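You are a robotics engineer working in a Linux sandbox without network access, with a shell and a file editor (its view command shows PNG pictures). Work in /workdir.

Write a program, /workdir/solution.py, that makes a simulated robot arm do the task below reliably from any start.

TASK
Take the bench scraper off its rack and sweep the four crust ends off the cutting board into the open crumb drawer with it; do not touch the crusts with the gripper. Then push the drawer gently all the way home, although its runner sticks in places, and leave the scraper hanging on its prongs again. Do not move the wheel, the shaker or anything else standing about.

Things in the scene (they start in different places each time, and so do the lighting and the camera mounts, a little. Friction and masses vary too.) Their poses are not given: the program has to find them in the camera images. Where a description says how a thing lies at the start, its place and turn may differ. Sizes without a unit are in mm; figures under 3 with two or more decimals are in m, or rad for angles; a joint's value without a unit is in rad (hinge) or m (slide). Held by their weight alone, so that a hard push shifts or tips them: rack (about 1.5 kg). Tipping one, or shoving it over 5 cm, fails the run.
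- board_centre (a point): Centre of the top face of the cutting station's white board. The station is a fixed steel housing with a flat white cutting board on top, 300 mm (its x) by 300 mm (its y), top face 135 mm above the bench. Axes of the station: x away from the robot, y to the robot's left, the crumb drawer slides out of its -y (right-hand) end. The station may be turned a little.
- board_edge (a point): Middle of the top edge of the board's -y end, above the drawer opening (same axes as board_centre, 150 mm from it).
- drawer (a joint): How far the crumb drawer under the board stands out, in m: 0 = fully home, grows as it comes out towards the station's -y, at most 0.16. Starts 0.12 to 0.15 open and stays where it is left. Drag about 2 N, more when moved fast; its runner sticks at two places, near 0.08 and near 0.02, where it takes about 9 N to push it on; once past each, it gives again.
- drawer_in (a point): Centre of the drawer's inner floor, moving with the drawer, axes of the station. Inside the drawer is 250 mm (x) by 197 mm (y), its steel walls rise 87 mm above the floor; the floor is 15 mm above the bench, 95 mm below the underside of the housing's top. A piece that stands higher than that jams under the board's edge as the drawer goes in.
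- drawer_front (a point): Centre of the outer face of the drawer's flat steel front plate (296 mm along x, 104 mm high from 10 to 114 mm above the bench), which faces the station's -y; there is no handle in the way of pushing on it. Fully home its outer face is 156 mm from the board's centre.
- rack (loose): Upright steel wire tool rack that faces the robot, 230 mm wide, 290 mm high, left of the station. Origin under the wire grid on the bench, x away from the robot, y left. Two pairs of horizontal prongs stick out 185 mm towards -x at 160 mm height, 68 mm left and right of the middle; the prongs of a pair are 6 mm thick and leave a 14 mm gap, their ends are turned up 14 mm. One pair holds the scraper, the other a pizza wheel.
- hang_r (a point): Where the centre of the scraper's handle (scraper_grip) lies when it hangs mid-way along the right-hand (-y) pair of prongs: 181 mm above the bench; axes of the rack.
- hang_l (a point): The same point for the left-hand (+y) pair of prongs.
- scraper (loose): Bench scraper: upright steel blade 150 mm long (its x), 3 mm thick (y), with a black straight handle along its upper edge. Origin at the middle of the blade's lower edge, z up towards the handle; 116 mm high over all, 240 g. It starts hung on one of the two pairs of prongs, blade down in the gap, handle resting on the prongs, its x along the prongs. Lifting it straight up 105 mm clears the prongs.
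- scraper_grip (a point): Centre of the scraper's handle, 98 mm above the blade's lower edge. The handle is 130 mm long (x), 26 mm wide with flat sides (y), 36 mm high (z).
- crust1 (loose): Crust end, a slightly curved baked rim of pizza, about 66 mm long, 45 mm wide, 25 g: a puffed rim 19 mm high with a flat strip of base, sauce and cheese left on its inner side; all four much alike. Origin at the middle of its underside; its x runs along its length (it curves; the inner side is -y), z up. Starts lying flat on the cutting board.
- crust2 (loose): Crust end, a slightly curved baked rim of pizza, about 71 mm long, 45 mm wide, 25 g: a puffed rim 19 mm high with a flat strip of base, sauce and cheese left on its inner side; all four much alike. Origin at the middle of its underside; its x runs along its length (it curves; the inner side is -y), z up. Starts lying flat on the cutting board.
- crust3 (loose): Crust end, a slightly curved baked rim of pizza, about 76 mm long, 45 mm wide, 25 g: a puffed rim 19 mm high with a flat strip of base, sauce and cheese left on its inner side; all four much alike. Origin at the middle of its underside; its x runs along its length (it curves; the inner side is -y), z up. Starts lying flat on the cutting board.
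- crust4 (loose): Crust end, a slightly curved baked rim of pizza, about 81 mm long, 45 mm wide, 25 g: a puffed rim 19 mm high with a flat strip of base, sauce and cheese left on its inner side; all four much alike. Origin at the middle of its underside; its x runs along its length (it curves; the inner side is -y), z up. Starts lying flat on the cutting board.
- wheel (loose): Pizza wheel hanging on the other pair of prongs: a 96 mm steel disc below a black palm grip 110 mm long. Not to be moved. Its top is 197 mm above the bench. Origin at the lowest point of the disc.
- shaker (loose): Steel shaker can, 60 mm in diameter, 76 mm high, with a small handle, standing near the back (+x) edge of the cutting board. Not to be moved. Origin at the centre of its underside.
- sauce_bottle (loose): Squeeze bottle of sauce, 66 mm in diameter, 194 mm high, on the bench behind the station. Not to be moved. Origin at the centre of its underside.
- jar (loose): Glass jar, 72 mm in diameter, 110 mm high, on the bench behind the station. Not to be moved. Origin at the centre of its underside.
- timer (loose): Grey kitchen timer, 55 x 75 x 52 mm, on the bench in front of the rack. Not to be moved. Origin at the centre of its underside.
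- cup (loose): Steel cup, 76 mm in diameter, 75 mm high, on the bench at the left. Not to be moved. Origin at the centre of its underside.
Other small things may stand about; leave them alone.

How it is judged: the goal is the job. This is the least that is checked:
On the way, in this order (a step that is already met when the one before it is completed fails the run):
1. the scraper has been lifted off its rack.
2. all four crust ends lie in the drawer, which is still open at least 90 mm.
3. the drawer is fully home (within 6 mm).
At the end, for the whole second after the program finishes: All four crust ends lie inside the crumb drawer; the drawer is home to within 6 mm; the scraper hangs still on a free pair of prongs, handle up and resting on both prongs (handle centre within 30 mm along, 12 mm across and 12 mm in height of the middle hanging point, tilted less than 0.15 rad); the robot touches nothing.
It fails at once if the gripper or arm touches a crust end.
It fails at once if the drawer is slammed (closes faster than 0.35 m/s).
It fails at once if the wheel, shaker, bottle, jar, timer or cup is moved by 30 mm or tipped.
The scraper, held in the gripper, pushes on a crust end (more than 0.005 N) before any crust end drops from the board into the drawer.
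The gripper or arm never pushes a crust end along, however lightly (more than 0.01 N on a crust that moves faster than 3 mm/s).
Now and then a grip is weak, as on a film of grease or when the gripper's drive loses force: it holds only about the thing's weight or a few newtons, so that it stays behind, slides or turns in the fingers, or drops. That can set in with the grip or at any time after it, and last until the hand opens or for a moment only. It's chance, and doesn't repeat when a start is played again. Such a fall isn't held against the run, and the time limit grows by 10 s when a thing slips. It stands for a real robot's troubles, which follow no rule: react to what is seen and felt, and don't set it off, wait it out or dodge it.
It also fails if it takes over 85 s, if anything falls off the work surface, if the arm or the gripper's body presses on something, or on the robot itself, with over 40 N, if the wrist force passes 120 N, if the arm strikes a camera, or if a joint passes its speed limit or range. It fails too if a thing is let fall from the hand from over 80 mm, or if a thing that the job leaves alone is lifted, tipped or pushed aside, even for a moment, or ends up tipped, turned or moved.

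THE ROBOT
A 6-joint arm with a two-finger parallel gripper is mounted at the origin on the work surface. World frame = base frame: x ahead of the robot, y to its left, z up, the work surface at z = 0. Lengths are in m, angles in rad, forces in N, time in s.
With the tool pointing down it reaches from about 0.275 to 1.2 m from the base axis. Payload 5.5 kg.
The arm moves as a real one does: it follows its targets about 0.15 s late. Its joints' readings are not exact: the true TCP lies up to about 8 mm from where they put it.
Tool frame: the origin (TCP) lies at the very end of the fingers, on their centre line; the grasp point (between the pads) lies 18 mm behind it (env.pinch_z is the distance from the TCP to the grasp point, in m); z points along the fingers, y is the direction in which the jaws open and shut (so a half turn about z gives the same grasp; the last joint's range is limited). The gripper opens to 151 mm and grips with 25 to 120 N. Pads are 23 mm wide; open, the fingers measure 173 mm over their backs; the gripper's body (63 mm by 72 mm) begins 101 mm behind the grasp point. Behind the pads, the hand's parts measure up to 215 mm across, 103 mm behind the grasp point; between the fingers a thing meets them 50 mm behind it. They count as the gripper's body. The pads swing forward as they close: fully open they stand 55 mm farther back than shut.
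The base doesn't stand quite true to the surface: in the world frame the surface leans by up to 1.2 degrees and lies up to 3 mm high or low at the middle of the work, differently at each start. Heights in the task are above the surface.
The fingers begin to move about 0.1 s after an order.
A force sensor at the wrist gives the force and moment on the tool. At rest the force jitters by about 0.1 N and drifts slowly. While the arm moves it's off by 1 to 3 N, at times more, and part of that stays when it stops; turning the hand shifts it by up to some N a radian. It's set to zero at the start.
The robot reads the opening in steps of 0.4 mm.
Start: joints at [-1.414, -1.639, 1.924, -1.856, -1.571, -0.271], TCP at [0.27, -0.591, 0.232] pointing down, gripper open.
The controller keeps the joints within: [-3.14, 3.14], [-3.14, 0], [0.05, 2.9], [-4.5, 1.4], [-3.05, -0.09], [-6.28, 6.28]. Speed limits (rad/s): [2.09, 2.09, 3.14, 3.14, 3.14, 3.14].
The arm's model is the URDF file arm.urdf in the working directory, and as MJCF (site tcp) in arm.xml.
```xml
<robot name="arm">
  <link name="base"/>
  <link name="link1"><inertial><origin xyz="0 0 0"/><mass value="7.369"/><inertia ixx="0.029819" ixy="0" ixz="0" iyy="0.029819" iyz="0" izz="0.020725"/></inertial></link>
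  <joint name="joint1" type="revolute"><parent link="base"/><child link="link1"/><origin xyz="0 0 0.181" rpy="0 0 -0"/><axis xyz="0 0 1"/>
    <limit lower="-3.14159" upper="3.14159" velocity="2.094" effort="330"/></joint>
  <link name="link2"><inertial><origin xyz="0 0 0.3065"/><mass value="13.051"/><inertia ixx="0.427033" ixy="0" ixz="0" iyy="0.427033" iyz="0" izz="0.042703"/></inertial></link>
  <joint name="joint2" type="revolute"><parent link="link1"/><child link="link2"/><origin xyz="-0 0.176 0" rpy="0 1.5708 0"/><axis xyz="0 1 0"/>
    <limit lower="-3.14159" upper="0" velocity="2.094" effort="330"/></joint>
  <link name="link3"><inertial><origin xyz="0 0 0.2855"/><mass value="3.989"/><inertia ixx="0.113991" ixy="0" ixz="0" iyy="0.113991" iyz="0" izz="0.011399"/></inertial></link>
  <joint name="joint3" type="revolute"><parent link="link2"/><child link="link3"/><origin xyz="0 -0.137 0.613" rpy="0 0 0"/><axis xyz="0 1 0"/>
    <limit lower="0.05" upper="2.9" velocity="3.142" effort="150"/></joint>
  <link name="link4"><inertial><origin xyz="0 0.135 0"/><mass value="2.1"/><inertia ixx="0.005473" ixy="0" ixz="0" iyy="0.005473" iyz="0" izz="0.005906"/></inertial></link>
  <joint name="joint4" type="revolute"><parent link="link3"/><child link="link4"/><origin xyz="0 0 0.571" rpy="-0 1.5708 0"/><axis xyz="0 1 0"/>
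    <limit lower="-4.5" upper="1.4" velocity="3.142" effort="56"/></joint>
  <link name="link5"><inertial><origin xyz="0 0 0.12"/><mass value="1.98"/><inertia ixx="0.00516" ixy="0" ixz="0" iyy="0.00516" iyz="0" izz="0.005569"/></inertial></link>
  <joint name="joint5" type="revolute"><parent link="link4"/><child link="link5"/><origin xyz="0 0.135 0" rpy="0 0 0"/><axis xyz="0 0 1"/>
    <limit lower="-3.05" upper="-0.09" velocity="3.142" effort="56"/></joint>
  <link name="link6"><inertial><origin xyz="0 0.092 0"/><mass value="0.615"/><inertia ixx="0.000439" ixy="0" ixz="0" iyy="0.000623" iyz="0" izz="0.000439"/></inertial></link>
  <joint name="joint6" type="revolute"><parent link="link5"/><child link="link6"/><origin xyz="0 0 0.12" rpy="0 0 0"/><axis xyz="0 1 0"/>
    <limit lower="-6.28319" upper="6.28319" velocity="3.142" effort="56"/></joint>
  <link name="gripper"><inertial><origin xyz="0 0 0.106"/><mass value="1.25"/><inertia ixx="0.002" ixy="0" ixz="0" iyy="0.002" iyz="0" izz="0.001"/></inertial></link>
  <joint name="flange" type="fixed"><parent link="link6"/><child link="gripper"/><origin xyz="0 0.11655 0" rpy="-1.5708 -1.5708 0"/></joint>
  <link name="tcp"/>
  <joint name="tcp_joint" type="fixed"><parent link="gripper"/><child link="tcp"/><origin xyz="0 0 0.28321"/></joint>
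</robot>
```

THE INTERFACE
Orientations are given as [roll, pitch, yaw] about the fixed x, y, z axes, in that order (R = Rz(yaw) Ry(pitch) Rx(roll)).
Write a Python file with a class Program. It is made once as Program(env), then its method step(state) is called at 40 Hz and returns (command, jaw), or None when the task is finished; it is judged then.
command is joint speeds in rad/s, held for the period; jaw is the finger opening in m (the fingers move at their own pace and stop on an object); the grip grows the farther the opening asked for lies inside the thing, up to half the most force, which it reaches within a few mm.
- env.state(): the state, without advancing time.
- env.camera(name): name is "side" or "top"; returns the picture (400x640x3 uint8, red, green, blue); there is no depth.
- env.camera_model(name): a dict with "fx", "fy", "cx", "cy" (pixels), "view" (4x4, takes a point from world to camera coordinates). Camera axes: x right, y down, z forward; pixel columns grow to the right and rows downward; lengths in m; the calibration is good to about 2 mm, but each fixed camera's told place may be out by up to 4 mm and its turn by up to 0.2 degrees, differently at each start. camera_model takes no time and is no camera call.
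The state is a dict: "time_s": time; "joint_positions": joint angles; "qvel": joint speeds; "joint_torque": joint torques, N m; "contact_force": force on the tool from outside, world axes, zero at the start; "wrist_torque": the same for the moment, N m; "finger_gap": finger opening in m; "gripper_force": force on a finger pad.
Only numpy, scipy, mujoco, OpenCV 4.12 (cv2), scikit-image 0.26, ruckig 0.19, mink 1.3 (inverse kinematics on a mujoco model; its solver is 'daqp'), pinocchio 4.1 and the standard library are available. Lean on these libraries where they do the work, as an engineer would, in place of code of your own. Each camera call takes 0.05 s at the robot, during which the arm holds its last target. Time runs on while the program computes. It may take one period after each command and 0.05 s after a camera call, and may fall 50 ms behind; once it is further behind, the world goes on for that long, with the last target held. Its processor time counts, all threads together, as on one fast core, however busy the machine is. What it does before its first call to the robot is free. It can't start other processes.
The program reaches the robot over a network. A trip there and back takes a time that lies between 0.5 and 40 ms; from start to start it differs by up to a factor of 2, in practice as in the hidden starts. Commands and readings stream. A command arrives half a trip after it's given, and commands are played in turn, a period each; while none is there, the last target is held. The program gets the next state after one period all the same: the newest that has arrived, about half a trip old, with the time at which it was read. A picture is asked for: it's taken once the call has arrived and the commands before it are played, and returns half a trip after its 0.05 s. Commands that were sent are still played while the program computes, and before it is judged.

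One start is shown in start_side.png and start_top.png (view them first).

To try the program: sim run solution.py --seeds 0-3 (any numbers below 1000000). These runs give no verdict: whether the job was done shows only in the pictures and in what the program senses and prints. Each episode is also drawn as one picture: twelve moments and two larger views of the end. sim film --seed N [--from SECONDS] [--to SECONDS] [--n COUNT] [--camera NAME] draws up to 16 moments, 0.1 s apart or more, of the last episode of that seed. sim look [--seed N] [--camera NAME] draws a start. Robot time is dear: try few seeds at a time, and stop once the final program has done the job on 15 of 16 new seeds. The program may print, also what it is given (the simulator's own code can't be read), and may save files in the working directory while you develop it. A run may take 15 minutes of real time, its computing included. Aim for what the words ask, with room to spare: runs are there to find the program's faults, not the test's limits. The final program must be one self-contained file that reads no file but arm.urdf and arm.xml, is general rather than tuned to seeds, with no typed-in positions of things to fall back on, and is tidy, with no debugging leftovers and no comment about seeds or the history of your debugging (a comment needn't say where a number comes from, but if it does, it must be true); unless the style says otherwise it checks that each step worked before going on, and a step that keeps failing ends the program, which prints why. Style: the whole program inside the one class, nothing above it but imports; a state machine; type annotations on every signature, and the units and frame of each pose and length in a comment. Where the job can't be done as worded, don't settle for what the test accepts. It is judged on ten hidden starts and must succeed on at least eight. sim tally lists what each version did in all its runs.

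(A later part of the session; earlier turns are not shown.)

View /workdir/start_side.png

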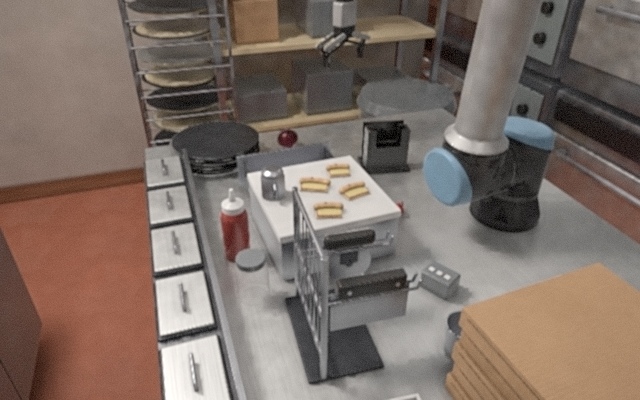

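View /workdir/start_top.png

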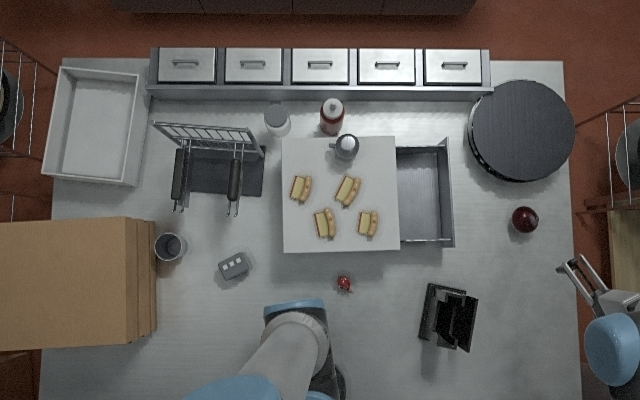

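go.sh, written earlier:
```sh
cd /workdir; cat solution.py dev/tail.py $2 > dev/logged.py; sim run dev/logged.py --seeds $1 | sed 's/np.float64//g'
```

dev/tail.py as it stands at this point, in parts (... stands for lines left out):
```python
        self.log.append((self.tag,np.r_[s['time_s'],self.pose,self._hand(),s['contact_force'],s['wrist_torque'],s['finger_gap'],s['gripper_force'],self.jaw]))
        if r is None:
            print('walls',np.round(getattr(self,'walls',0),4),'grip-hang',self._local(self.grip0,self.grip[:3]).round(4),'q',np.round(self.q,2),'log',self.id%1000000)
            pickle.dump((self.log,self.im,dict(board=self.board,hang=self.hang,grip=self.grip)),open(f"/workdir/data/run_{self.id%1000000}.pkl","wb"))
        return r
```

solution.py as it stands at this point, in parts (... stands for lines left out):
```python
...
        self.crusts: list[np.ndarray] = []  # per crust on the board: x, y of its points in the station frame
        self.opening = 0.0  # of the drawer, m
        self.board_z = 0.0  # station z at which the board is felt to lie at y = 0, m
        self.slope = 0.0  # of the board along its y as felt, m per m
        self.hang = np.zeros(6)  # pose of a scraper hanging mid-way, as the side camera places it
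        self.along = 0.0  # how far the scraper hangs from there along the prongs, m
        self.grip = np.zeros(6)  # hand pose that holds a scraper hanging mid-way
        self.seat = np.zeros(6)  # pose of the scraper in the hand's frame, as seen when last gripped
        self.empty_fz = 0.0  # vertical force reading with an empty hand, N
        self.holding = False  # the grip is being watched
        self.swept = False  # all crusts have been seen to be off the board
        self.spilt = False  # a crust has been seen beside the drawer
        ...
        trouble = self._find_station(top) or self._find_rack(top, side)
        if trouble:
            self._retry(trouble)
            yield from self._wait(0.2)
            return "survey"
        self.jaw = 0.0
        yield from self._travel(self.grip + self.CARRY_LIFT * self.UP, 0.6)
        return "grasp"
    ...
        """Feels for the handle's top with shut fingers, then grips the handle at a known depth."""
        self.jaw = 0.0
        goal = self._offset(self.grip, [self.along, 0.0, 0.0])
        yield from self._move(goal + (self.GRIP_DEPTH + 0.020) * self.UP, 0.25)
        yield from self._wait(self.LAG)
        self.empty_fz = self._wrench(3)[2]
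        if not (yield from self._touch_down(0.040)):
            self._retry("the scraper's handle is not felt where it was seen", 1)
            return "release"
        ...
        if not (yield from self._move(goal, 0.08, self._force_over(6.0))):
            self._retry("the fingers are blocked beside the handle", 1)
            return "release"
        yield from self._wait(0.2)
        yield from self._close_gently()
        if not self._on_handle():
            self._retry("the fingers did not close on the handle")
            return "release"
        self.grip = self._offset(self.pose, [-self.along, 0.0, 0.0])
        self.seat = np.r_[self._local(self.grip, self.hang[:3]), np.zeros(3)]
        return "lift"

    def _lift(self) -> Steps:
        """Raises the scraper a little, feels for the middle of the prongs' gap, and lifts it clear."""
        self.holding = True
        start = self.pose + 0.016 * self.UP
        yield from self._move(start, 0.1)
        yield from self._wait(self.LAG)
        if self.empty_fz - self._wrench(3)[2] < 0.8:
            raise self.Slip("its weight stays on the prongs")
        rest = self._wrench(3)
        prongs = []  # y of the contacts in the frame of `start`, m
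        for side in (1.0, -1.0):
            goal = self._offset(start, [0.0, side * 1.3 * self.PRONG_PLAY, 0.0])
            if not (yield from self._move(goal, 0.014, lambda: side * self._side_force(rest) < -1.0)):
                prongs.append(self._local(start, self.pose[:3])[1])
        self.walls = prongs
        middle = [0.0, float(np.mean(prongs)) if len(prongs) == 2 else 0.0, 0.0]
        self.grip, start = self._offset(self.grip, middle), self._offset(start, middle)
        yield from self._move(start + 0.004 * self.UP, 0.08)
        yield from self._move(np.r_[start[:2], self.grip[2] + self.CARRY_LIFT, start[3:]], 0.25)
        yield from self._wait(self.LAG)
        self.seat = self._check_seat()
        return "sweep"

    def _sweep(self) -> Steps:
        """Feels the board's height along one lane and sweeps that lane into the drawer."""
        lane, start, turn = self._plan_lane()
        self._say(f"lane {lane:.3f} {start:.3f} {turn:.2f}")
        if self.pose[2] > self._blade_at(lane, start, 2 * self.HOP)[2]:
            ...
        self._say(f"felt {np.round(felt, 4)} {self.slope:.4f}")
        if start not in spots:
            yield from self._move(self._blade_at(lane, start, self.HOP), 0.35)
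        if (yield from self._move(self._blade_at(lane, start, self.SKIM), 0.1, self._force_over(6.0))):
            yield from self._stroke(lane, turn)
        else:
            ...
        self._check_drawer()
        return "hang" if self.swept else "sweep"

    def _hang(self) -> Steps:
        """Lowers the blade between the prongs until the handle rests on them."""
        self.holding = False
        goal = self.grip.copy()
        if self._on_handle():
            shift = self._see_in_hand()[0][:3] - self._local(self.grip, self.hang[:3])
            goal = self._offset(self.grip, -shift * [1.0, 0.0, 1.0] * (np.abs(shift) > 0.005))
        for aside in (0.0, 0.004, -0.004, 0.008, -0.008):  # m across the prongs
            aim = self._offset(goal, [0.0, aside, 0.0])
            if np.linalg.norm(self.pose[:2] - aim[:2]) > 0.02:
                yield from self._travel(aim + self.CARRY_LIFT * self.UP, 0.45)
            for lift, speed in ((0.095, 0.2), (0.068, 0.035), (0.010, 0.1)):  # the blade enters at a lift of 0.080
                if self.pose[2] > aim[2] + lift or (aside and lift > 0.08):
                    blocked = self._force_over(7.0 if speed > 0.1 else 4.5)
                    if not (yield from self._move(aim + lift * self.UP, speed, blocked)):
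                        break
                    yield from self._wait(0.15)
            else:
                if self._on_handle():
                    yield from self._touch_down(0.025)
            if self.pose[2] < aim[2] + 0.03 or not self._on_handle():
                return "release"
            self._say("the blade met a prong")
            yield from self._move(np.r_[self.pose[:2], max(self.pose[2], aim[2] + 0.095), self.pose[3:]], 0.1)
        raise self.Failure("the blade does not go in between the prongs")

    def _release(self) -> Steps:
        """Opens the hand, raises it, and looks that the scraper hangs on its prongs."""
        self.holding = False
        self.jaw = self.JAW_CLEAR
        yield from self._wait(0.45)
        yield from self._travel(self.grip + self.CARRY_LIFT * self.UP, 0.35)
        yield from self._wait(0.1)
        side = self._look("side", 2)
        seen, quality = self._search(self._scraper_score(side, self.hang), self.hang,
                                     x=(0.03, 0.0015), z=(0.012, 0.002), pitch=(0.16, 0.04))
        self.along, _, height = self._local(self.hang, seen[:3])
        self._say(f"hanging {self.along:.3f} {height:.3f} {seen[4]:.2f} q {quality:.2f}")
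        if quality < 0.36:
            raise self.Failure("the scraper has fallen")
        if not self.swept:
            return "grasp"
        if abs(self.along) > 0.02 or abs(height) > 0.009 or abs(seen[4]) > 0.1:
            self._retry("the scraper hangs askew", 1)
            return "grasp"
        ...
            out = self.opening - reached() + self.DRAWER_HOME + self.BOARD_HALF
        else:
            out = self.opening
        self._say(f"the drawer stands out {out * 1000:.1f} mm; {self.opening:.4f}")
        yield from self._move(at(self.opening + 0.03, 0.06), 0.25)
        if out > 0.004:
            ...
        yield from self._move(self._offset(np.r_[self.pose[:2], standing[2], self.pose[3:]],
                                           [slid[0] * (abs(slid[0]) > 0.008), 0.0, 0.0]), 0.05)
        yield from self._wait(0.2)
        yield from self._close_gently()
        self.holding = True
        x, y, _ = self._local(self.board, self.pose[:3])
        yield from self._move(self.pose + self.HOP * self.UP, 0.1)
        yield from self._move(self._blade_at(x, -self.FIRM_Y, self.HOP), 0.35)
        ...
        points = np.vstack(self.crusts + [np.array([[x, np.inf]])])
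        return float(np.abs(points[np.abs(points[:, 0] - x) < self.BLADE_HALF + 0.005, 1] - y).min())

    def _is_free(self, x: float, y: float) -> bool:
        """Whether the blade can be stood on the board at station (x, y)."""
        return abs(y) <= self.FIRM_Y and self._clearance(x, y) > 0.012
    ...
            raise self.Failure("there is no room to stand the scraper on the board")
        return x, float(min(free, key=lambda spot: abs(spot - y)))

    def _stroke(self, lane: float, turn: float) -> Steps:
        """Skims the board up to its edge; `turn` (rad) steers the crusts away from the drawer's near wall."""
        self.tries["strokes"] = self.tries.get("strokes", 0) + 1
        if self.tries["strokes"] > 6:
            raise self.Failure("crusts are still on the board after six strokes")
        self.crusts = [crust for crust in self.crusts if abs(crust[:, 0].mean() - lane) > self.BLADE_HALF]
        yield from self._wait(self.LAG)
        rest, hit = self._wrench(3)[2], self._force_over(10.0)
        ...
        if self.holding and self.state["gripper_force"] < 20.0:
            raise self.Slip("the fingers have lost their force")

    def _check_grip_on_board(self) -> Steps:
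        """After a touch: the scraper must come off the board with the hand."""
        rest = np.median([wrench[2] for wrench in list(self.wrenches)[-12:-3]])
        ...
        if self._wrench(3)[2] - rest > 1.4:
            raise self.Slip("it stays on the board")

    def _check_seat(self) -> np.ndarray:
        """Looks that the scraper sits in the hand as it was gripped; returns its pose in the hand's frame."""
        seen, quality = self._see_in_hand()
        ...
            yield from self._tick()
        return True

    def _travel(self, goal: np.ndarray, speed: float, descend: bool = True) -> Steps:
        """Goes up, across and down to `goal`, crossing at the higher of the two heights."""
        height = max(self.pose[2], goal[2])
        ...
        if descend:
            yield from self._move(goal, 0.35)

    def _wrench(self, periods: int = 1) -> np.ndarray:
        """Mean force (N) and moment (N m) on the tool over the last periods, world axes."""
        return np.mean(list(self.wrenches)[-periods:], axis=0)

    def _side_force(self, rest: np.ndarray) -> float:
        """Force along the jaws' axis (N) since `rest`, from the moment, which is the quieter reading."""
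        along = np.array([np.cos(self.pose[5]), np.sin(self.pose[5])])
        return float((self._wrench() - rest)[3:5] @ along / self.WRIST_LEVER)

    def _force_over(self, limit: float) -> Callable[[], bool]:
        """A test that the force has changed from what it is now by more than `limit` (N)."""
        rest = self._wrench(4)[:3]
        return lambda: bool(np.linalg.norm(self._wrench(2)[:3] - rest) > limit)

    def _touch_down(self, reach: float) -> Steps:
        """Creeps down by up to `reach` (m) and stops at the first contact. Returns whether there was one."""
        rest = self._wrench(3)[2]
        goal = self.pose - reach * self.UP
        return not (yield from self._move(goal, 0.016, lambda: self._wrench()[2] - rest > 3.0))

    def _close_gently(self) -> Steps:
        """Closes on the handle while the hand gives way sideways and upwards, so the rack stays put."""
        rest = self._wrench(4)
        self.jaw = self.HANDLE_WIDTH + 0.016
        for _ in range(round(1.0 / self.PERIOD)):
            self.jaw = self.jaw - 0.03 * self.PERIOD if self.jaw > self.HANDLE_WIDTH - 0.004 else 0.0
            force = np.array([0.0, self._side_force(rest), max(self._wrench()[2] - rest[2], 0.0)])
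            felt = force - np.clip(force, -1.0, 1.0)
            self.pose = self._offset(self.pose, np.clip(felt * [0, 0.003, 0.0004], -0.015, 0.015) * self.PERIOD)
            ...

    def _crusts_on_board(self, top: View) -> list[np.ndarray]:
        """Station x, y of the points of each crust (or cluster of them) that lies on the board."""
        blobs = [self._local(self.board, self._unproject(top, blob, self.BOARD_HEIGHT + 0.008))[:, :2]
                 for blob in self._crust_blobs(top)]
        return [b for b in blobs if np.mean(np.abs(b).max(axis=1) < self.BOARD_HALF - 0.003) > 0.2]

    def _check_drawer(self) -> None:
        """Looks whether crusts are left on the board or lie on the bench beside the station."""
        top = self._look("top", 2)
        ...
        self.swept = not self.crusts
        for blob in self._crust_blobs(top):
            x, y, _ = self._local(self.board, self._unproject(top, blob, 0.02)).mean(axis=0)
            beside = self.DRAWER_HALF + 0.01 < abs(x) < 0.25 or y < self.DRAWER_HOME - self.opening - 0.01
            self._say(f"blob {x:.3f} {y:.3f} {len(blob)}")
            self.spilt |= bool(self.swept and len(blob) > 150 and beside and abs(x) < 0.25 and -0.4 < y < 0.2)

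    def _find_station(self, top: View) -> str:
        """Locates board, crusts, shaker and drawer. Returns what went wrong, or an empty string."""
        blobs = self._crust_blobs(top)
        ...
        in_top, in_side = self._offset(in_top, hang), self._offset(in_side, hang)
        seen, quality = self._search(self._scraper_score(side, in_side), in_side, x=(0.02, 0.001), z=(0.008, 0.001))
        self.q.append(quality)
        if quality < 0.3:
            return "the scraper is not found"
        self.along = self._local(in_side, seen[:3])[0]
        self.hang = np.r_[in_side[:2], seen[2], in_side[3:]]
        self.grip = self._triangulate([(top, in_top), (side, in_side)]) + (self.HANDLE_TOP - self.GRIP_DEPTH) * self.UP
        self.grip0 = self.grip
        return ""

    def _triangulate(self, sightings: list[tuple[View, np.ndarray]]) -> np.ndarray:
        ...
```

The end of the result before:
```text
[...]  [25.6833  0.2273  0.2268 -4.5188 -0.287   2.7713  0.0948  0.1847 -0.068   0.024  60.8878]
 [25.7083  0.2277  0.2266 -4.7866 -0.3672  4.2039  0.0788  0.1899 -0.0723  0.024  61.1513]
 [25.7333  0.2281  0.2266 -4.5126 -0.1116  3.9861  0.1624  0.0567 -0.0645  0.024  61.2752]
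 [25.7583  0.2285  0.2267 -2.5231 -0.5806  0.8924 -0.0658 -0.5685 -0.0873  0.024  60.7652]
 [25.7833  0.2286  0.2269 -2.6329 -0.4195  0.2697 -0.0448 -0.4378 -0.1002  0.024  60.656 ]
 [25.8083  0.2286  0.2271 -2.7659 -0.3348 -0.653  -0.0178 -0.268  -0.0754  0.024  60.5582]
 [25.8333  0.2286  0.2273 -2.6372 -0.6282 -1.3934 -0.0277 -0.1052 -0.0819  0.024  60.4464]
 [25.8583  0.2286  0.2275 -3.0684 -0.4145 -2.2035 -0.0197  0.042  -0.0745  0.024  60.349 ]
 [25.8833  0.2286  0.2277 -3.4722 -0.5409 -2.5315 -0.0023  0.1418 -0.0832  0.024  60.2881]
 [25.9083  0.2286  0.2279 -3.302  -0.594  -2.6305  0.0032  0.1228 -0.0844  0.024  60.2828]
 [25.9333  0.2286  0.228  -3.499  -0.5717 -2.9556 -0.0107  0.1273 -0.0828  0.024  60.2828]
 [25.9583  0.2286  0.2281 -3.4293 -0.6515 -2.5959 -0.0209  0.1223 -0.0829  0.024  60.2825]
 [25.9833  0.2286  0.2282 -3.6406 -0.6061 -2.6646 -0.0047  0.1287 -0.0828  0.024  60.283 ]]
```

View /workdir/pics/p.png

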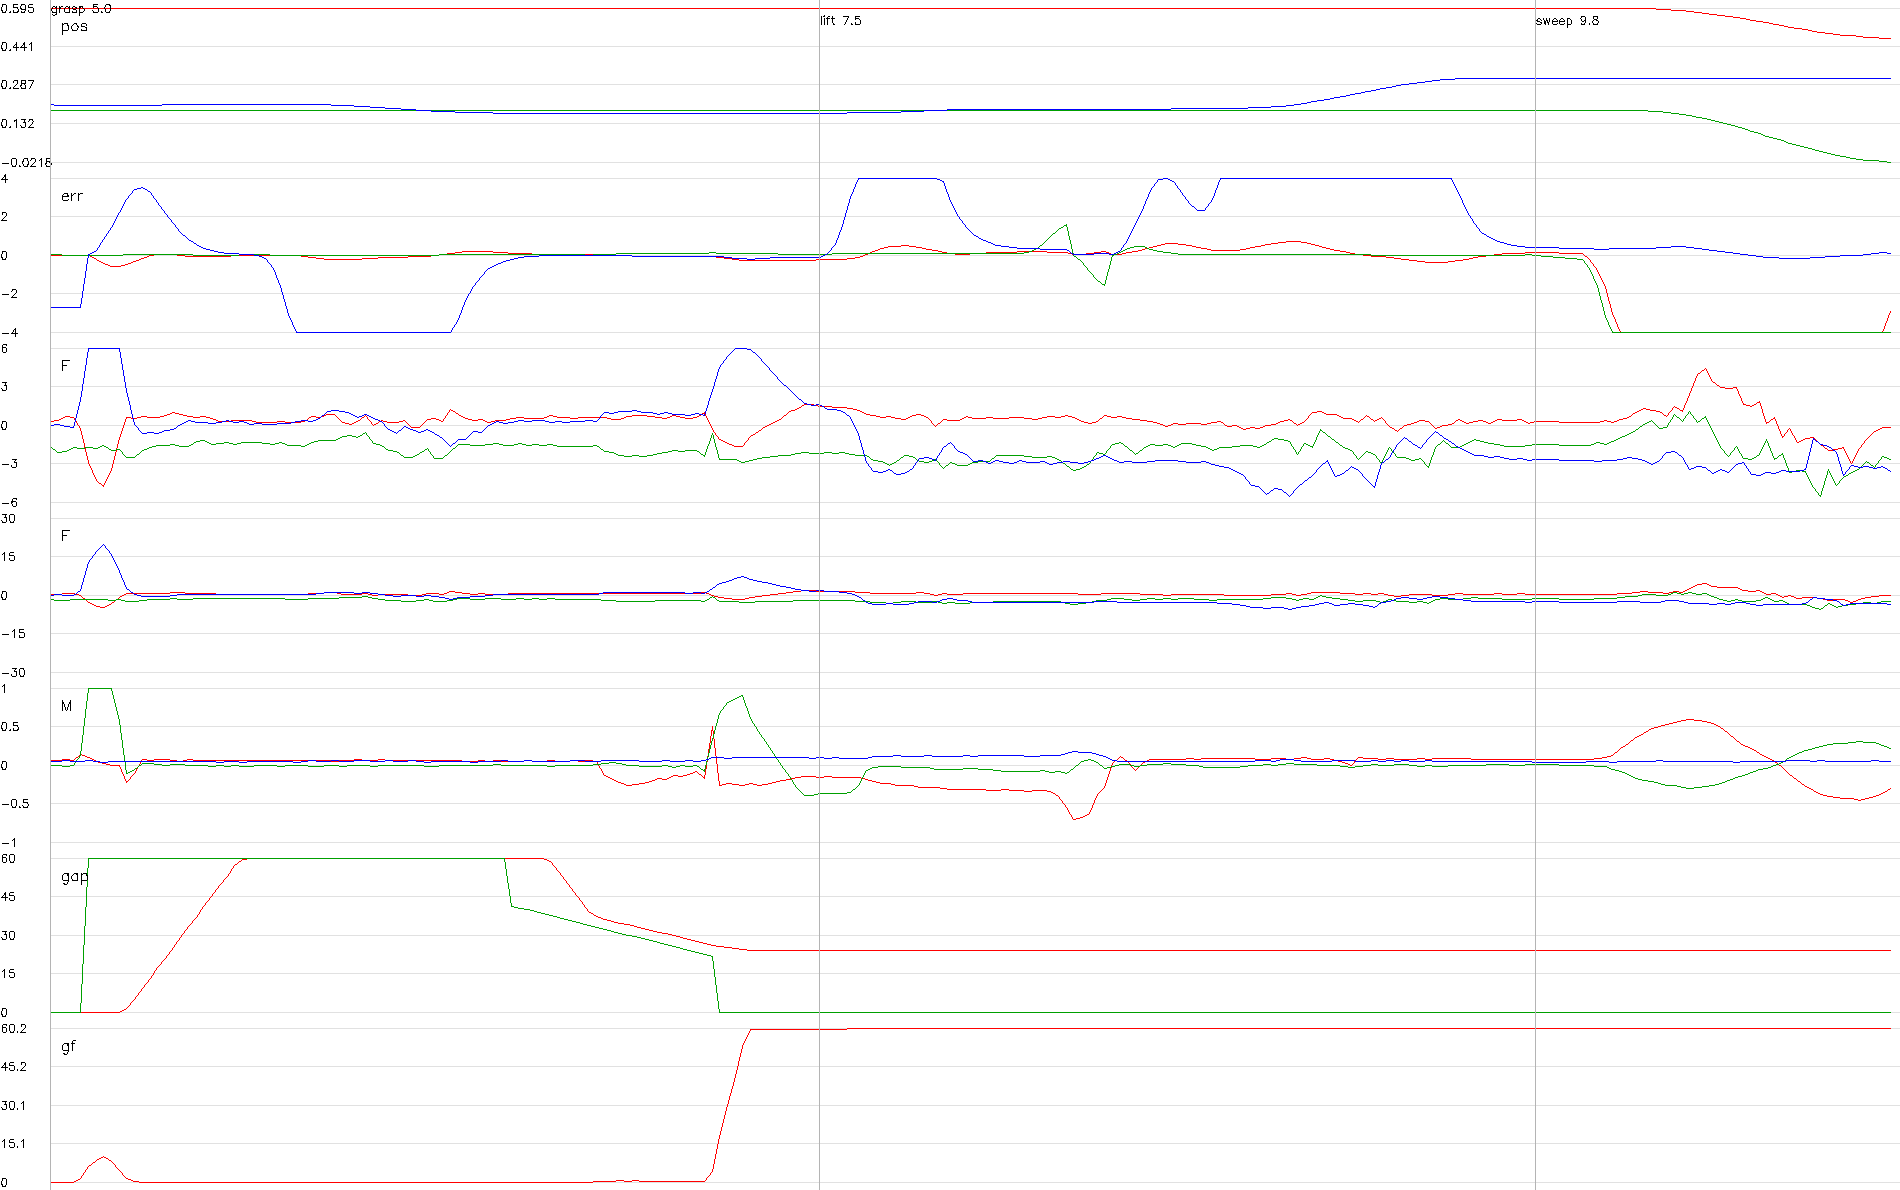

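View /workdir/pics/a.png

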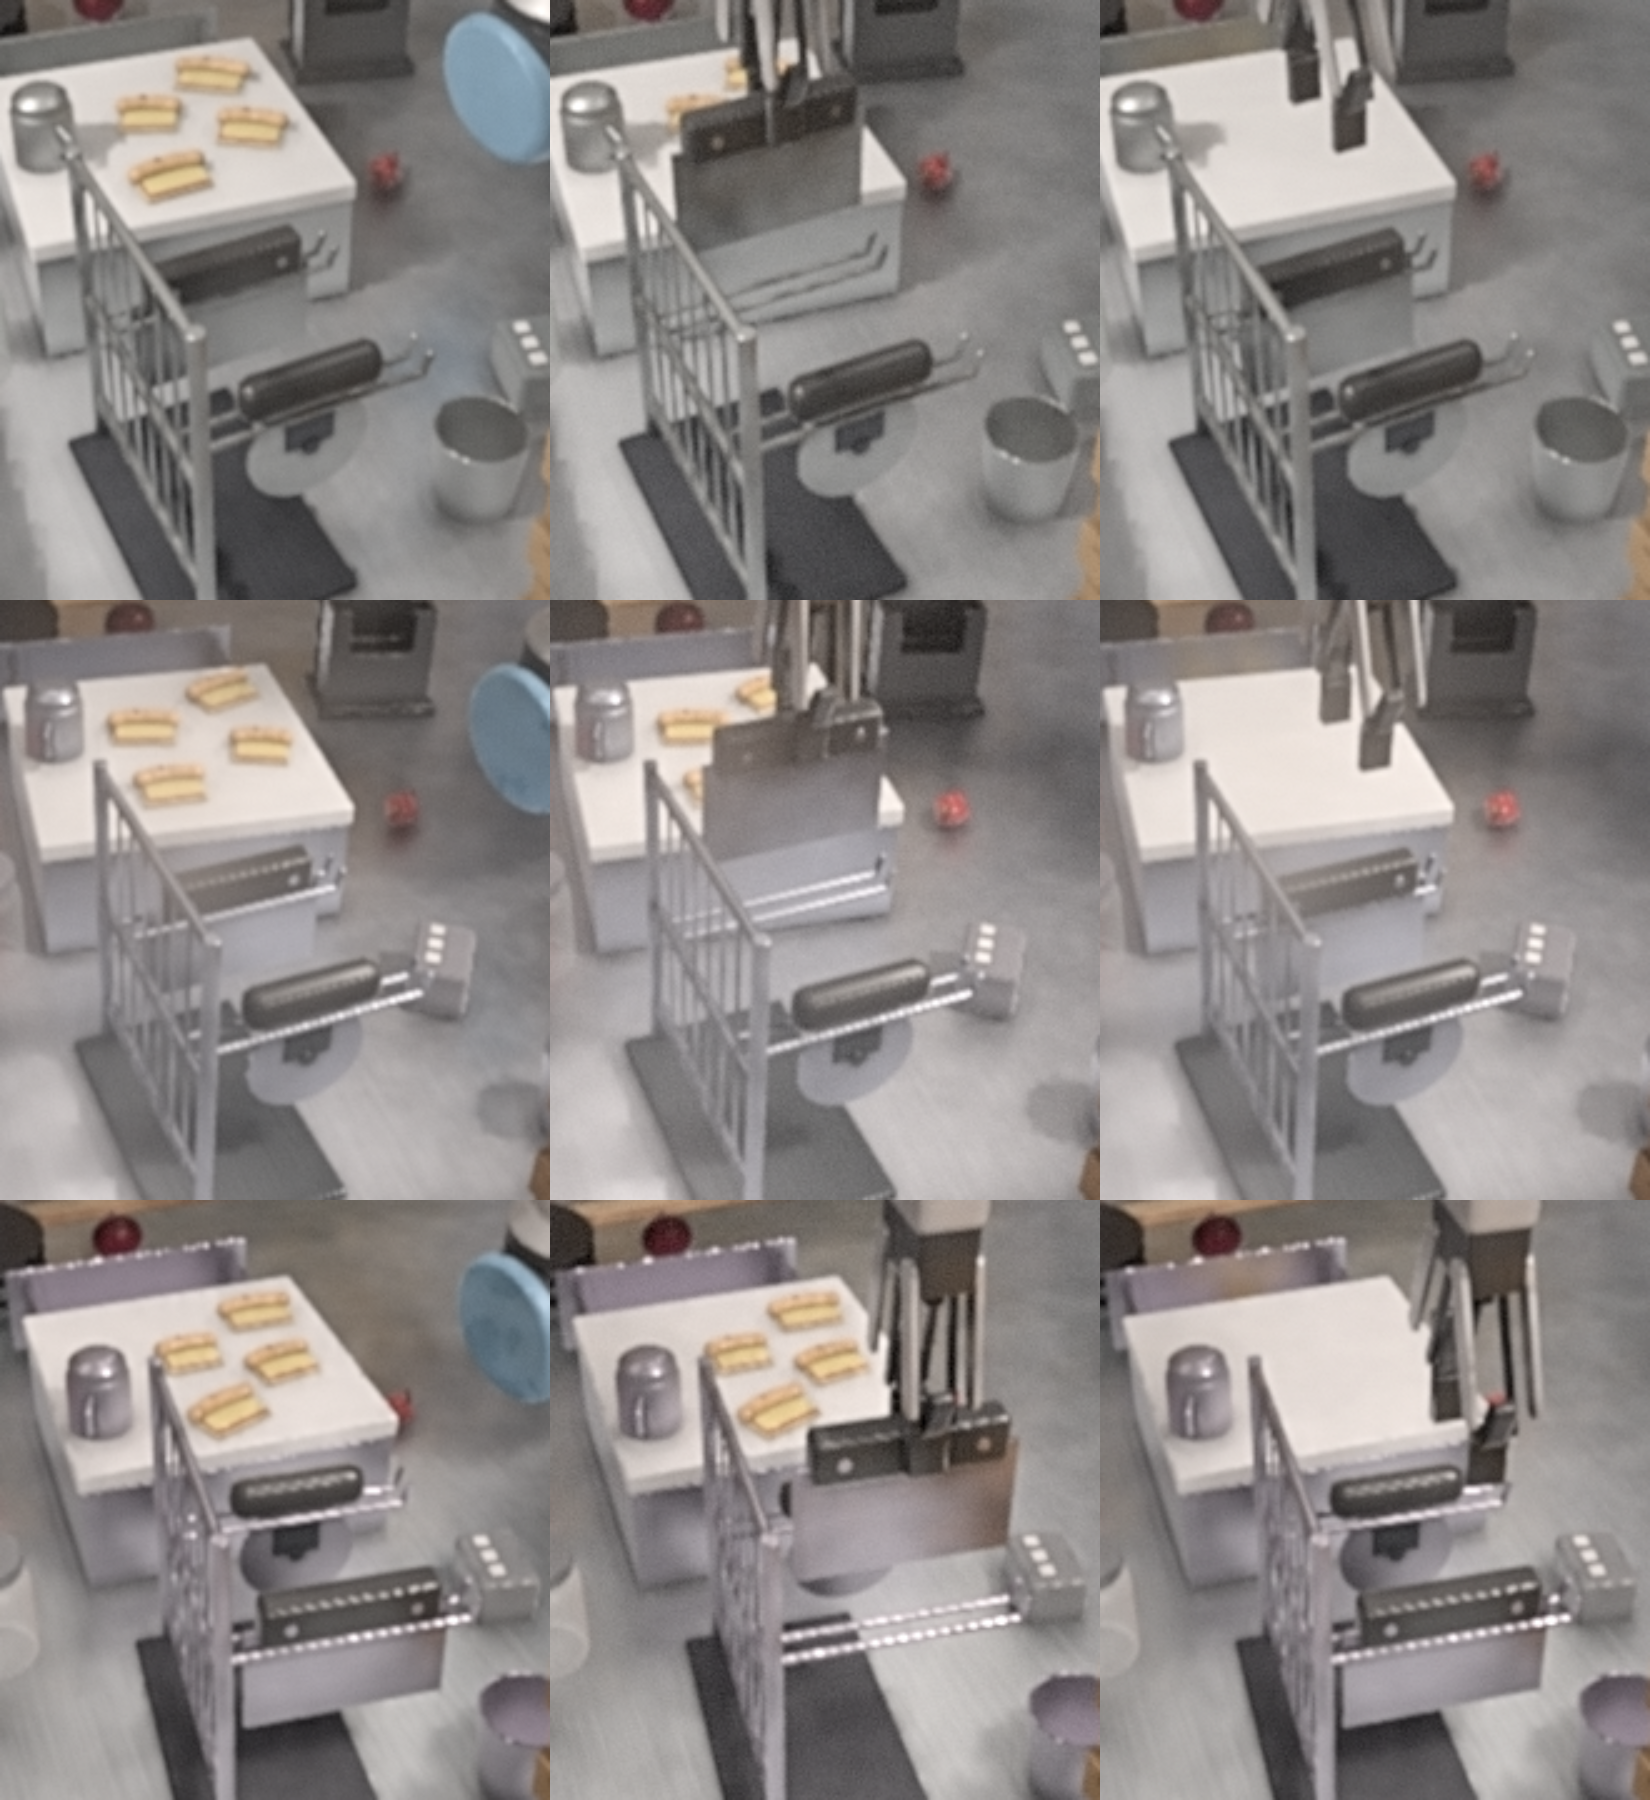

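```bash
cd /workdir; python - <<'E'
s=open('solution.py').read()
def between(a,b,new):
    global s
    i=s.index(a); j=s.index(b,i) if b else len(s); s=s[:i]+new+s[j:]
def rep(a,b):
    global s
    assert s.count(a)==1,a; s=s.replace(a,b)
rep("        self.empty_fz = 0.0  # vertical force reading with an empty hand, N\n",
"        self.unloaded = np.zeros(6)  # wrench reading just before the fingers last closed\n")
rep("        self.slope = 0.0 ","        self.board_felt = False\n        self.slope = 0.0 ")
rep("        self.along = 0.0 ","        self.hang_score = 0.0  # how well the hanging scraper matched its model at the start\n        self.along = 0.0 ")
rep("        self.holding = False  # the grip","        self.strokes = 0\n        self.set_down = False  # the handle was felt to rest on the prongs\n        self.holding = False  # the grip")
rep("        self.empty_fz = self._wrench(3)[2]\n","")
rep('''        yield from self._move(goal + (self.GRIP_DEPTH + 0.020) * self.UP, 0.25)
        yield from self._wait(self.LAG)
''','''        yield from self._move(goal + (self.GRIP_DEPTH + 0.020) * self.UP, 0.25)
        yield from self._wait(self.LAG)
        self.set_down = False
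''')
rep('''        yield from self._wait(0.2)
        yield from self._close_gently()
        if not self._on_handle():''','''        yield from self._close_gently()
        if not self._on_handle():''')
rep('''        yield from self._wait(0.2)
        yield from self._close_gently()
        self.holding = True''','''        yield from self._close_gently()
        self.holding = True''')
rep('''        rest = self._wrench(4)
        self.jaw = self.HANDLE_WIDTH + 0.016''','''        yield from self._wait(self.LAG)
        self.unloaded = self._wrench(3)
        self.jaw = self.HANDLE_WIDTH + 0.016''')
rep("force = np.array([0.0, self._side_force(rest), max(self._wrench()[2] - rest[2], 0.0)])","force = np.array([0.0, self._side_force(), max(self._wrench()[2] - self.unloaded[2], 0.0)])  # N")
between("    def _side_force","    def _force_over",'''    def _side_force(self) -> float:
        """Force on the hand along its y (N), taken from the moment, which is the quieter reading."""
        x_axis = np.array([np.cos(self.pose[5]), np.sin(self.pose[5])])
        return float((self._wrench() - self.unloaded)[3:5] @ x_axis / self.WRIST_LEVER)

''')
rep("self.empty_fz - self._wrench(3)[2] < 0.8","self.unloaded[2] - self._wrench(3)[2] < 0.8")
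rep("        rest = self._wrench(3)\n        prongs","        prongs")
rep("self._side_force(rest) < -1.0","self._side_force() < -1.0")
rep("        self.walls = prongs\n","")
rep('''        self.seat = np.r_[self._local(self.grip, self.hang[:3]), np.zeros(3)]
        return "lift"''','''        return "lift"''')
rep('''        self.holding = True
        start = self.pose + 0.016''','''        self.holding = True
        self.seat = np.r_[self._local(self.grip, self.hang[:3]), np.zeros(3)]
        start = self.pose + 0.016''')
between("        lane, start, turn = self._plan_lane()","        if (yield from self._move(self._blade_at(lane, start, self.SKIM)",'''        self.strokes += 1
        if self.strokes > 6:
            raise self.Failure("crusts are still on the board after six strokes")
        lane, start, turn = self._plan_lane()
        if self.pose[2] > self._blade_at(lane, start, 2 * self.HOP)[2]:
            yield from self._cross(self._blade_at(lane, min(start, 0.1), self.HOP), 0.4)
        yield from self._feel_board(lane, start)
''')
rep('''        self.tries["strokes"] = self.tries.get("strokes", 0) + 1
        if self.tries["strokes"] > 6:
            raise self.Failure("crusts are still on the board after six strokes")
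''','')
between("    def _is_free","    def _stroke",'''    def _free_spots(self, x: float) -> list[float]:
        """Ascending station y at which the blade can be stood on the board with its middle at x."""
        return [float(y) for y in np.linspace(-self.FIRM_Y, self.FIRM_Y, 91) if self._clearance(x, y) > 0.012]

    def _nearest_free_spot(self) -> tuple[float, float]:
        """Station x, y of the place nearest to the blade where it can be stood."""
        x, y, _ = self._local(self.board, self.pose[:3]) + [self.seat[0], 0.0, 0.0]
        x = float(np.clip(x, -0.125, self.shaker[0] - self.SHAKER_KEEP_OUT - self.BLADE_HALF))
        free = self._free_spots(x)
        if not free:
            raise self.Failure("there is no room to stand the scraper on the board")
        return x, min(free, key=lambda spot: abs(spot - y))

    def _feel_board(self, lane: float, start: float) -> Steps:
        """Touches the board with the blade near the ends of a lane; ends above the lane's start."""
        free = self._free_spots(lane)
        spots = [y for y in free[:1] if y < start]
        if start <= self.FIRM_Y:
            spots.append(start)
        elif not self.board_felt:
            spots += free[-1:]
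        felt = []  # station z of the board at the spots, m
        for y in spots:
            yield from self._move(self._blade_at(lane, y, self.HOP), 0.35)
            near = self._blade_at(lane, y, 0.010 if self.board_felt else 0.020)
            yield from self._move(near, 0.12, self._force_over(8.0))
            yield from self._wait(0.2)
            if not (yield from self._touch_down(0.036)):
                raise self.Slip("the blade does not come to rest on the board")
            height = self.pose[2] - self.EDGE_BELOW_TCP - self.board[2]
            yield from self._check_lift_off()
            felt.append(height)
            if y - spots[0] > 0.1:
                self.slope = float(np.clip((felt[-1] - felt[0]) / (y - spots[0]), -0.03, 0.03))
            self.board_z, self.board_felt = height - self.slope * y, True
            if y != start:
                yield from self._move(self._blade_at(lane, y, self.HOP), 0.25)
        if start not in spots:
            yield from self._move(self._blade_at(lane, start, self.HOP), 0.35)

''')
between("    def _check_grip_on_board","    def _check_seat",'''    def _check_lift_off(self) -> Steps:
        """Backs off after a touch; the scraper's weight must come back into the hand."""
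        rest = np.median([wrench[2] for wrench in list(self.wrenches)[-12:-3]])
        yield from self._move(self.pose + self.SKIM * self.UP, 0.1)
        yield from self._wait(self.LAG)
        if self._wrench(3)[2] - rest > 1.4:
            raise self.Slip("it stays on the board")

''')
between("    def _travel","    def _wrench",'''    def _cross(self, goal: np.ndarray, speed: float) -> Steps:
        """Goes up if `goal` is higher, then level to above it."""
        height = max(self.pose[2], goal[2])
        yield from self._move(np.r_[self.pose[:2], height, self.pose[3:]], 0.35)
        yield from self._move(np.r_[goal[:2], height, goal[3:]], speed)

    def _travel(self, goal: np.ndarray, speed: float) -> Steps:
        """Goes up, across and down to `goal`."""
        yield from self._cross(goal, speed)
        yield from self._move(goal, 0.35)

''')
between("    def _hang(self)","    def _shut",'''    def _hang(self) -> Steps:
        """Lowers the blade between the prongs until the handle rests on them."""
        self.holding = False
        shift = self._see_in_hand()[0][:3] - self._local(self.grip, self.hang[:3])  # of the scraper in the hand
        goal = self._offset(self.grip, -shift * [1.0, 0.0, 1.0] * (np.abs(shift) > 0.005))
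        if np.linalg.norm(self.pose[:2] - goal[:2]) > 0.03:
            yield from self._travel(goal + self.CARRY_LIFT * self.UP, 0.45)
        for aside in (0.0, 0.004, -0.004, 0.008, -0.008):  # m across the prongs
            aim = self._offset(goal, [0.0, aside, 0.0])
            yield from self._lower_onto_prongs(aim)
            if not self._on_handle() or self.pose[2] < aim[2] + 0.03:
                self.set_down = self._on_handle() and self.pose[2] < aim[2] + 0.008
                return "release"
            self._say("the blade met a prong")
            yield from self._move(np.r_[self.pose[:2], aim[2] + 0.096, self.pose[3:]], 0.1)
        raise self.Failure("the blade does not go in between the prongs")

    def _release(self) -> Steps:
        """Opens the hand, raises it, and looks that the scraper hangs on its prongs."""
        self.holding = False
        self.jaw = self.JAW_CLEAR
        yield from self._wait(0.45)
        yield from self._travel(self.grip + self.CARRY_LIFT * self.UP, 0.35)
        yield from self._wait(0.1)
        seen, quality = self._search(self._scraper_score(self._look("side", 2), self.hang), self.hang,
                                     x=(0.03, 0.0015), z=(0.012, 0.002), pitch=(0.16, 0.04))
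        if quality > 0.75 * self.hang_score:
            self.along, _, height = self._local(self.hang, seen[:3])
            askew = abs(self.along) > 0.02 or abs(height) > 0.009 or abs(seen[4]) > 0.1
        elif self.set_down:
            self.along, askew = 0.0, False
        else:
            raise self.Failure("the scraper has fallen and is not on its prongs")
        if not self.swept:
            return "grasp"
        if askew:
            self._retry("the scraper hangs askew", 1)
            return "grasp"
        if self.spilt:
            raise self.Failure("a crust lies beside the drawer")
        return "shut"

''')
rep('''        self.seat = self._check_seat()
        return "sweep"''','''        self.seat = self._check_seat()
        return "hang" if self.swept else "sweep"''')
rep('''    def _close_gently''','''    def _lower_onto_prongs(self, aim: np.ndarray) -> Steps:
        """Lowers the hand towards `aim` until something bears it, slowly while the blade enters the gap."""
        entry = self.BLADE_DEPTH - self.HANDLE_TOP  # height above `aim` at which the blade meets the prongs
        for height, speed, limit in ((entry + 0.015, 0.2, 8.0), (entry - 0.012, 0.035, 4.5), (0.010, 0.1, 6.0)):
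            if self.pose[2] > aim[2] + height:
                if not (yield from self._move(aim + height * self.UP, speed, self._force_over(limit))):
                    return
                yield from self._wait(0.15)
            if not self._on_handle():
                return
        yield from self._touch_down(0.022)

    def _close_gently''')
rep('''        self._say(f"the drawer stands out {out * 1000:.1f} mm; {self.opening:.4f}")''','''        self._say(f"the drawer stands out by {out * 1000:.0f} mm")''')
between("        blobs = [self._local(self.board, self._unproject(top, blob, self.BOARD_HEIGHT + 0.008","    def _check_drawer",'''        crusts = []
        for blob in self._crust_blobs(top):
            points = self._local(self.board, self._unproject(top, blob, self.BOARD_HEIGHT + 0.008))[:, :2]
            if np.sum(np.abs(points).max(axis=1) < self.BOARD_HALF - 0.004) > 70:
                crusts.append(points[points[:, 1] > -self.BOARD_HALF])
        return crusts

''')
between("            beside = self.DRAWER_HALF","    def _find_station",'''            near = abs(x) < 0.25 and -0.4 < y < 0.2
            outside = abs(x) > self.DRAWER_HALF + 0.01 or y < self.DRAWER_HOME - self.opening - 0.01
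            self.spilt |= bool(self.swept and len(blob) > 150 and near and outside)

''')
import re
s=re.sub(r" +self\.q( =| \+=|\.append).*\n","",s)
s=re.sub(r" +self\._say\(f\"seen.*\n","",s)
rep("        self.grip0 = self.grip\n","")
rep("        self.along = self._local(in_side, seen[:3])[0]","        self.hang_score, self.along = quality, self._local(in_side, seen[:3])[0]")
rep('''        if quality < 0.3:
            return "the scraper is not''','''        if quality < 0.25:
            return "the scraper is not''')
open('solution.py','w').write(s)
E
cat > dev/tail.py <<'E'

Base = Program
import pickle, time
class Program(Base):
    def __init__(self, env):
        self.log=[]; self.tag=''; self.im=[]; self.id=time.time_ns(); self.t_tag=0; self.notes=[]
        super().__init__(env)
    def _say(self,t):
        if ' ' not in t: self.tag=t; self.t_tag=self.state['time_s']
        super()._say(t)
    def _look(self,c,frames=1):
        v=super()._look(c,frames); self.im.append((self.state['time_s'],c,self._hand(),(np.exp(v['log'])-8).round().clip(0,255).astype(np.uint8),self.env.camera_model(c))); return v
    def _search(self,*a,**k):
        r=super()._search(*a,**k)
        if self.tag=='release': print('        hanging',self._local(self.hang,r[0][:3]).round(3),r[0][4].round(2),round(r[1],2),round(self.hang_score,2),self.set_down)
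        return r
    def _see_in_hand(self):
        r=super()._see_in_hand(); print('        seen',(r[0]-self.seat)[[0,2,4]].round(3),round(r[1],2),'board',round(self.board_z,4),round(self.slope,3)); return r
    def fault(self,s): return s,None
    def step(self,s):
        s2,jaw=self.fault(dict(s))
        r=super().step(s2)
        if r is not None and jaw is not None: r=(r[0],jaw)
        self.log.append((self.tag,np.r_[s['time_s'],self.pose,self._hand(),s['contact_force'],s['wrist_torque'],s['finger_gap'],s['gripper_force'],self.jaw]))
        if r is None:
            print('log',self.id%1000000)
            pickle.dump((self.log,self.im,dict(board=self.board,hang=self.hang,grip=self.grip)),open(f"/workdir/data/run_{self.id%1000000}.pkl","wb"))
        return r
E
mk(){ cat > dev/f_$1.py <<E
    on=None; over=False
    def fault(self,s):
        if self.on is None and ($2): self.on=s['time_s']; print('   FAULT at',self.on)
        if self.on is not None and (self.jaw>.03 or s['time_s']-self.on>$5): self.over=True
        if self.on is None or self.over: return s,None
        s['gripper_force']=$4
        if s['finger_gap']>.02: s['finger_gap']=min(s['finger_gap'],.026)
        return s,($3 if s['time_s']-self.on<$6 else None)
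E
}
mk A "self.tag=='lift'" .0265 60. 99 99
mk B "self.tag=='sweep' and self.board_felt and self.strokes==1 and not any(c[:,0].mean()<-.05 for c in self.crusts) and self._local(self.board,self.pose[:3])[1]<0" .0263 60. 99 99
mk D "self.tag=='sweep' and s['time_s']-self.t_tag>1.7" None 3. 99 99
mk E "self.tag=='hang' and self.pose[2]<self.grip[2]+.06" .0265 60. 99 99
(bash dev/go.sh 7 dev/f_A.py; bash dev/go.sh 10 dev/f_B.py;  bash dev/go.sh 13 dev/f_D.py; bash dev/go.sh 14 dev/f_E.py )
```

```text
seed 7: ran (25.68 s, 0.28 s of it while the program computed)
  peaks (forces smoothed over 0.04 s; joint_speed as a share of its limit): {'wrist_N': 81.94, 'joint_speed': 0.67}
  printed:
      0.0 s  survey
      3.1 s  grasp
      7.6 s  lift
       FAULT at 7.6583
            seen [ 0.02   0.017 -0.12 ] 0.32 board 0.0 0.0
     10.1 s  slip: it has shifted in the fingers
     10.1 s  the scraper slips; trying again
     10.1 s  recover
     10.3 s  hang
            seen [ 0.02   0.017 -0.12 ] 0.32 board 0.0 0.0
     12.7 s  the blade met a prong
     15.4 s  the blade met a prong
     18.1 s  the blade met a prong
     20.9 s  the blade met a prong
     23.6 s  the blade met a prong
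     24.4 s  giving up in 'hang': the blade does not go in between the prongs
    log 724687
seed 7 drawn, picture: /workdir/pics/film_30_7.png
1 run
seed 10: ran (64.68 s, 0.57 s of it while the program computed)
  peaks (forces smoothed over 0.04 s; joint_speed as a share of its limit): {'wrist_N': 28.23, 'joint_speed': 0.67}
  printed:
      0.0 s  survey
      3.1 s  grasp
      7.6 s  lift
            seen [-0.001 -0.003  0.03 ] 0.52 board 0.0 0.0
     10.6 s  sweep
       FAULT at 19.4917
     19.7 s  slip: its weight has come to rest on the board
     19.7 s  the scraper slips; trying again
     19.7 s  recover
     19.7 s  reseat
            seen [ 0.001 -0.002 -0.01 ] 0.63 board 0.006 0.006
            seen [ 0.002 -0.007 -0.01 ] 0.63 board 0.006 0.006
     23.6 s  sweep
            seen [-0.001 -0.     0.01 ] 0.65 board 0.0124 0.009
     32.6 s  sweep
            seen [ 0.    -0.001  0.01 ] 0.68 board 0.0116 0.007
     44.3 s  inspect
     46.8 s  hang
            seen [-0.002  0.001  0.03 ] 0.46 board 0.0116 0.007
     50.5 s  release
            hanging [0. 0. 0.] 0.04 0.45 0.45 True
     52.0 s  shut
     62.7 s  the drawer stands out by -0 mm
     63.4 s  done
    log 2301
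seed 10 drawn, picture: /workdir/pics/film_31_10.png
1 run
seed 13: ran (59.9 s, 0.57 s of it while the program computed)
  peaks (forces smoothed over 0.04 s; joint_speed as a share of its limit): {'wrist_N': 25.72, 'joint_speed': 0.69}
  printed:
      0.0 s  survey
      3.2 s  grasp
      8.0 s  lift
            seen [ 0.001 -0.002  0.02 ] 0.67 board 0.0 0.0
     11.3 s  sweep
       FAULT at 12.975
     13.0 s  slip: the fingers have lost their force
     13.0 s  the scraper slips; trying again
     13.0 s  recover
     13.0 s  reseat
            seen [0.002 0.001 0.   ] 0.72 board 0.0 0.0
            seen [0.001 0.005 0.   ] 0.72 board 0.0 0.0
     18.5 s  sweep
            seen [0.001 0.    0.   ] 0.74 board 0.0004 0.004
     29.4 s  sweep
            seen [ 0.001 -0.001  0.02 ] 0.69 board -0.0004 0.004
     39.7 s  inspect
     42.3 s  hang
            seen [-0.001 -0.001  0.01 ] 0.69 board -0.0004 0.004
     46.2 s  release
            hanging [0. 0. 0.] 0.0 0.75 0.74 True
     47.6 s  shut
     58.0 s  the drawer stands out by -0 mm
     58.6 s  done
    log 762795
seed 13 drawn, picture: /workdir/pics/film_32_13.png
1 run
seed 14: ran (54.82 s, 0.38 s of it while the program computed)
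  peaks (forces smoothed over 0.04 s; joint_speed as a share of its limit): {'wrist_N': 27.53, 'joint_speed': 0.68}
  printed:
      0.0 s  survey
      3.1 s  grasp
      8.0 s  lift
            seen [-0.    -0.004  0.   ] 0.8 board 0.0 0.0
     11.2 s  sweep
            seen [0.003 0.001 0.   ] 0.77 board 0.0041 -0.008
     23.6 s  sweep
            seen [0.003 0.    0.01 ] 0.78 board 0.0052 -0.008
     34.2 s  inspect
     36.6 s  hang
            seen [-0.001  0.     0.01 ] 0.81 board 0.0052 -0.008
       FAULT at 38.7917
     41.0 s  release
            hanging [ 0.003 -0.     0.   ] 0.0 0.58 0.61 True
     42.4 s  shut
     52.9 s  the drawer stands out by -0 mm
     53.5 s  done
    log 191252
seed 14 drawn, picture: /workdir/pics/film_33_14.png
1 run
```

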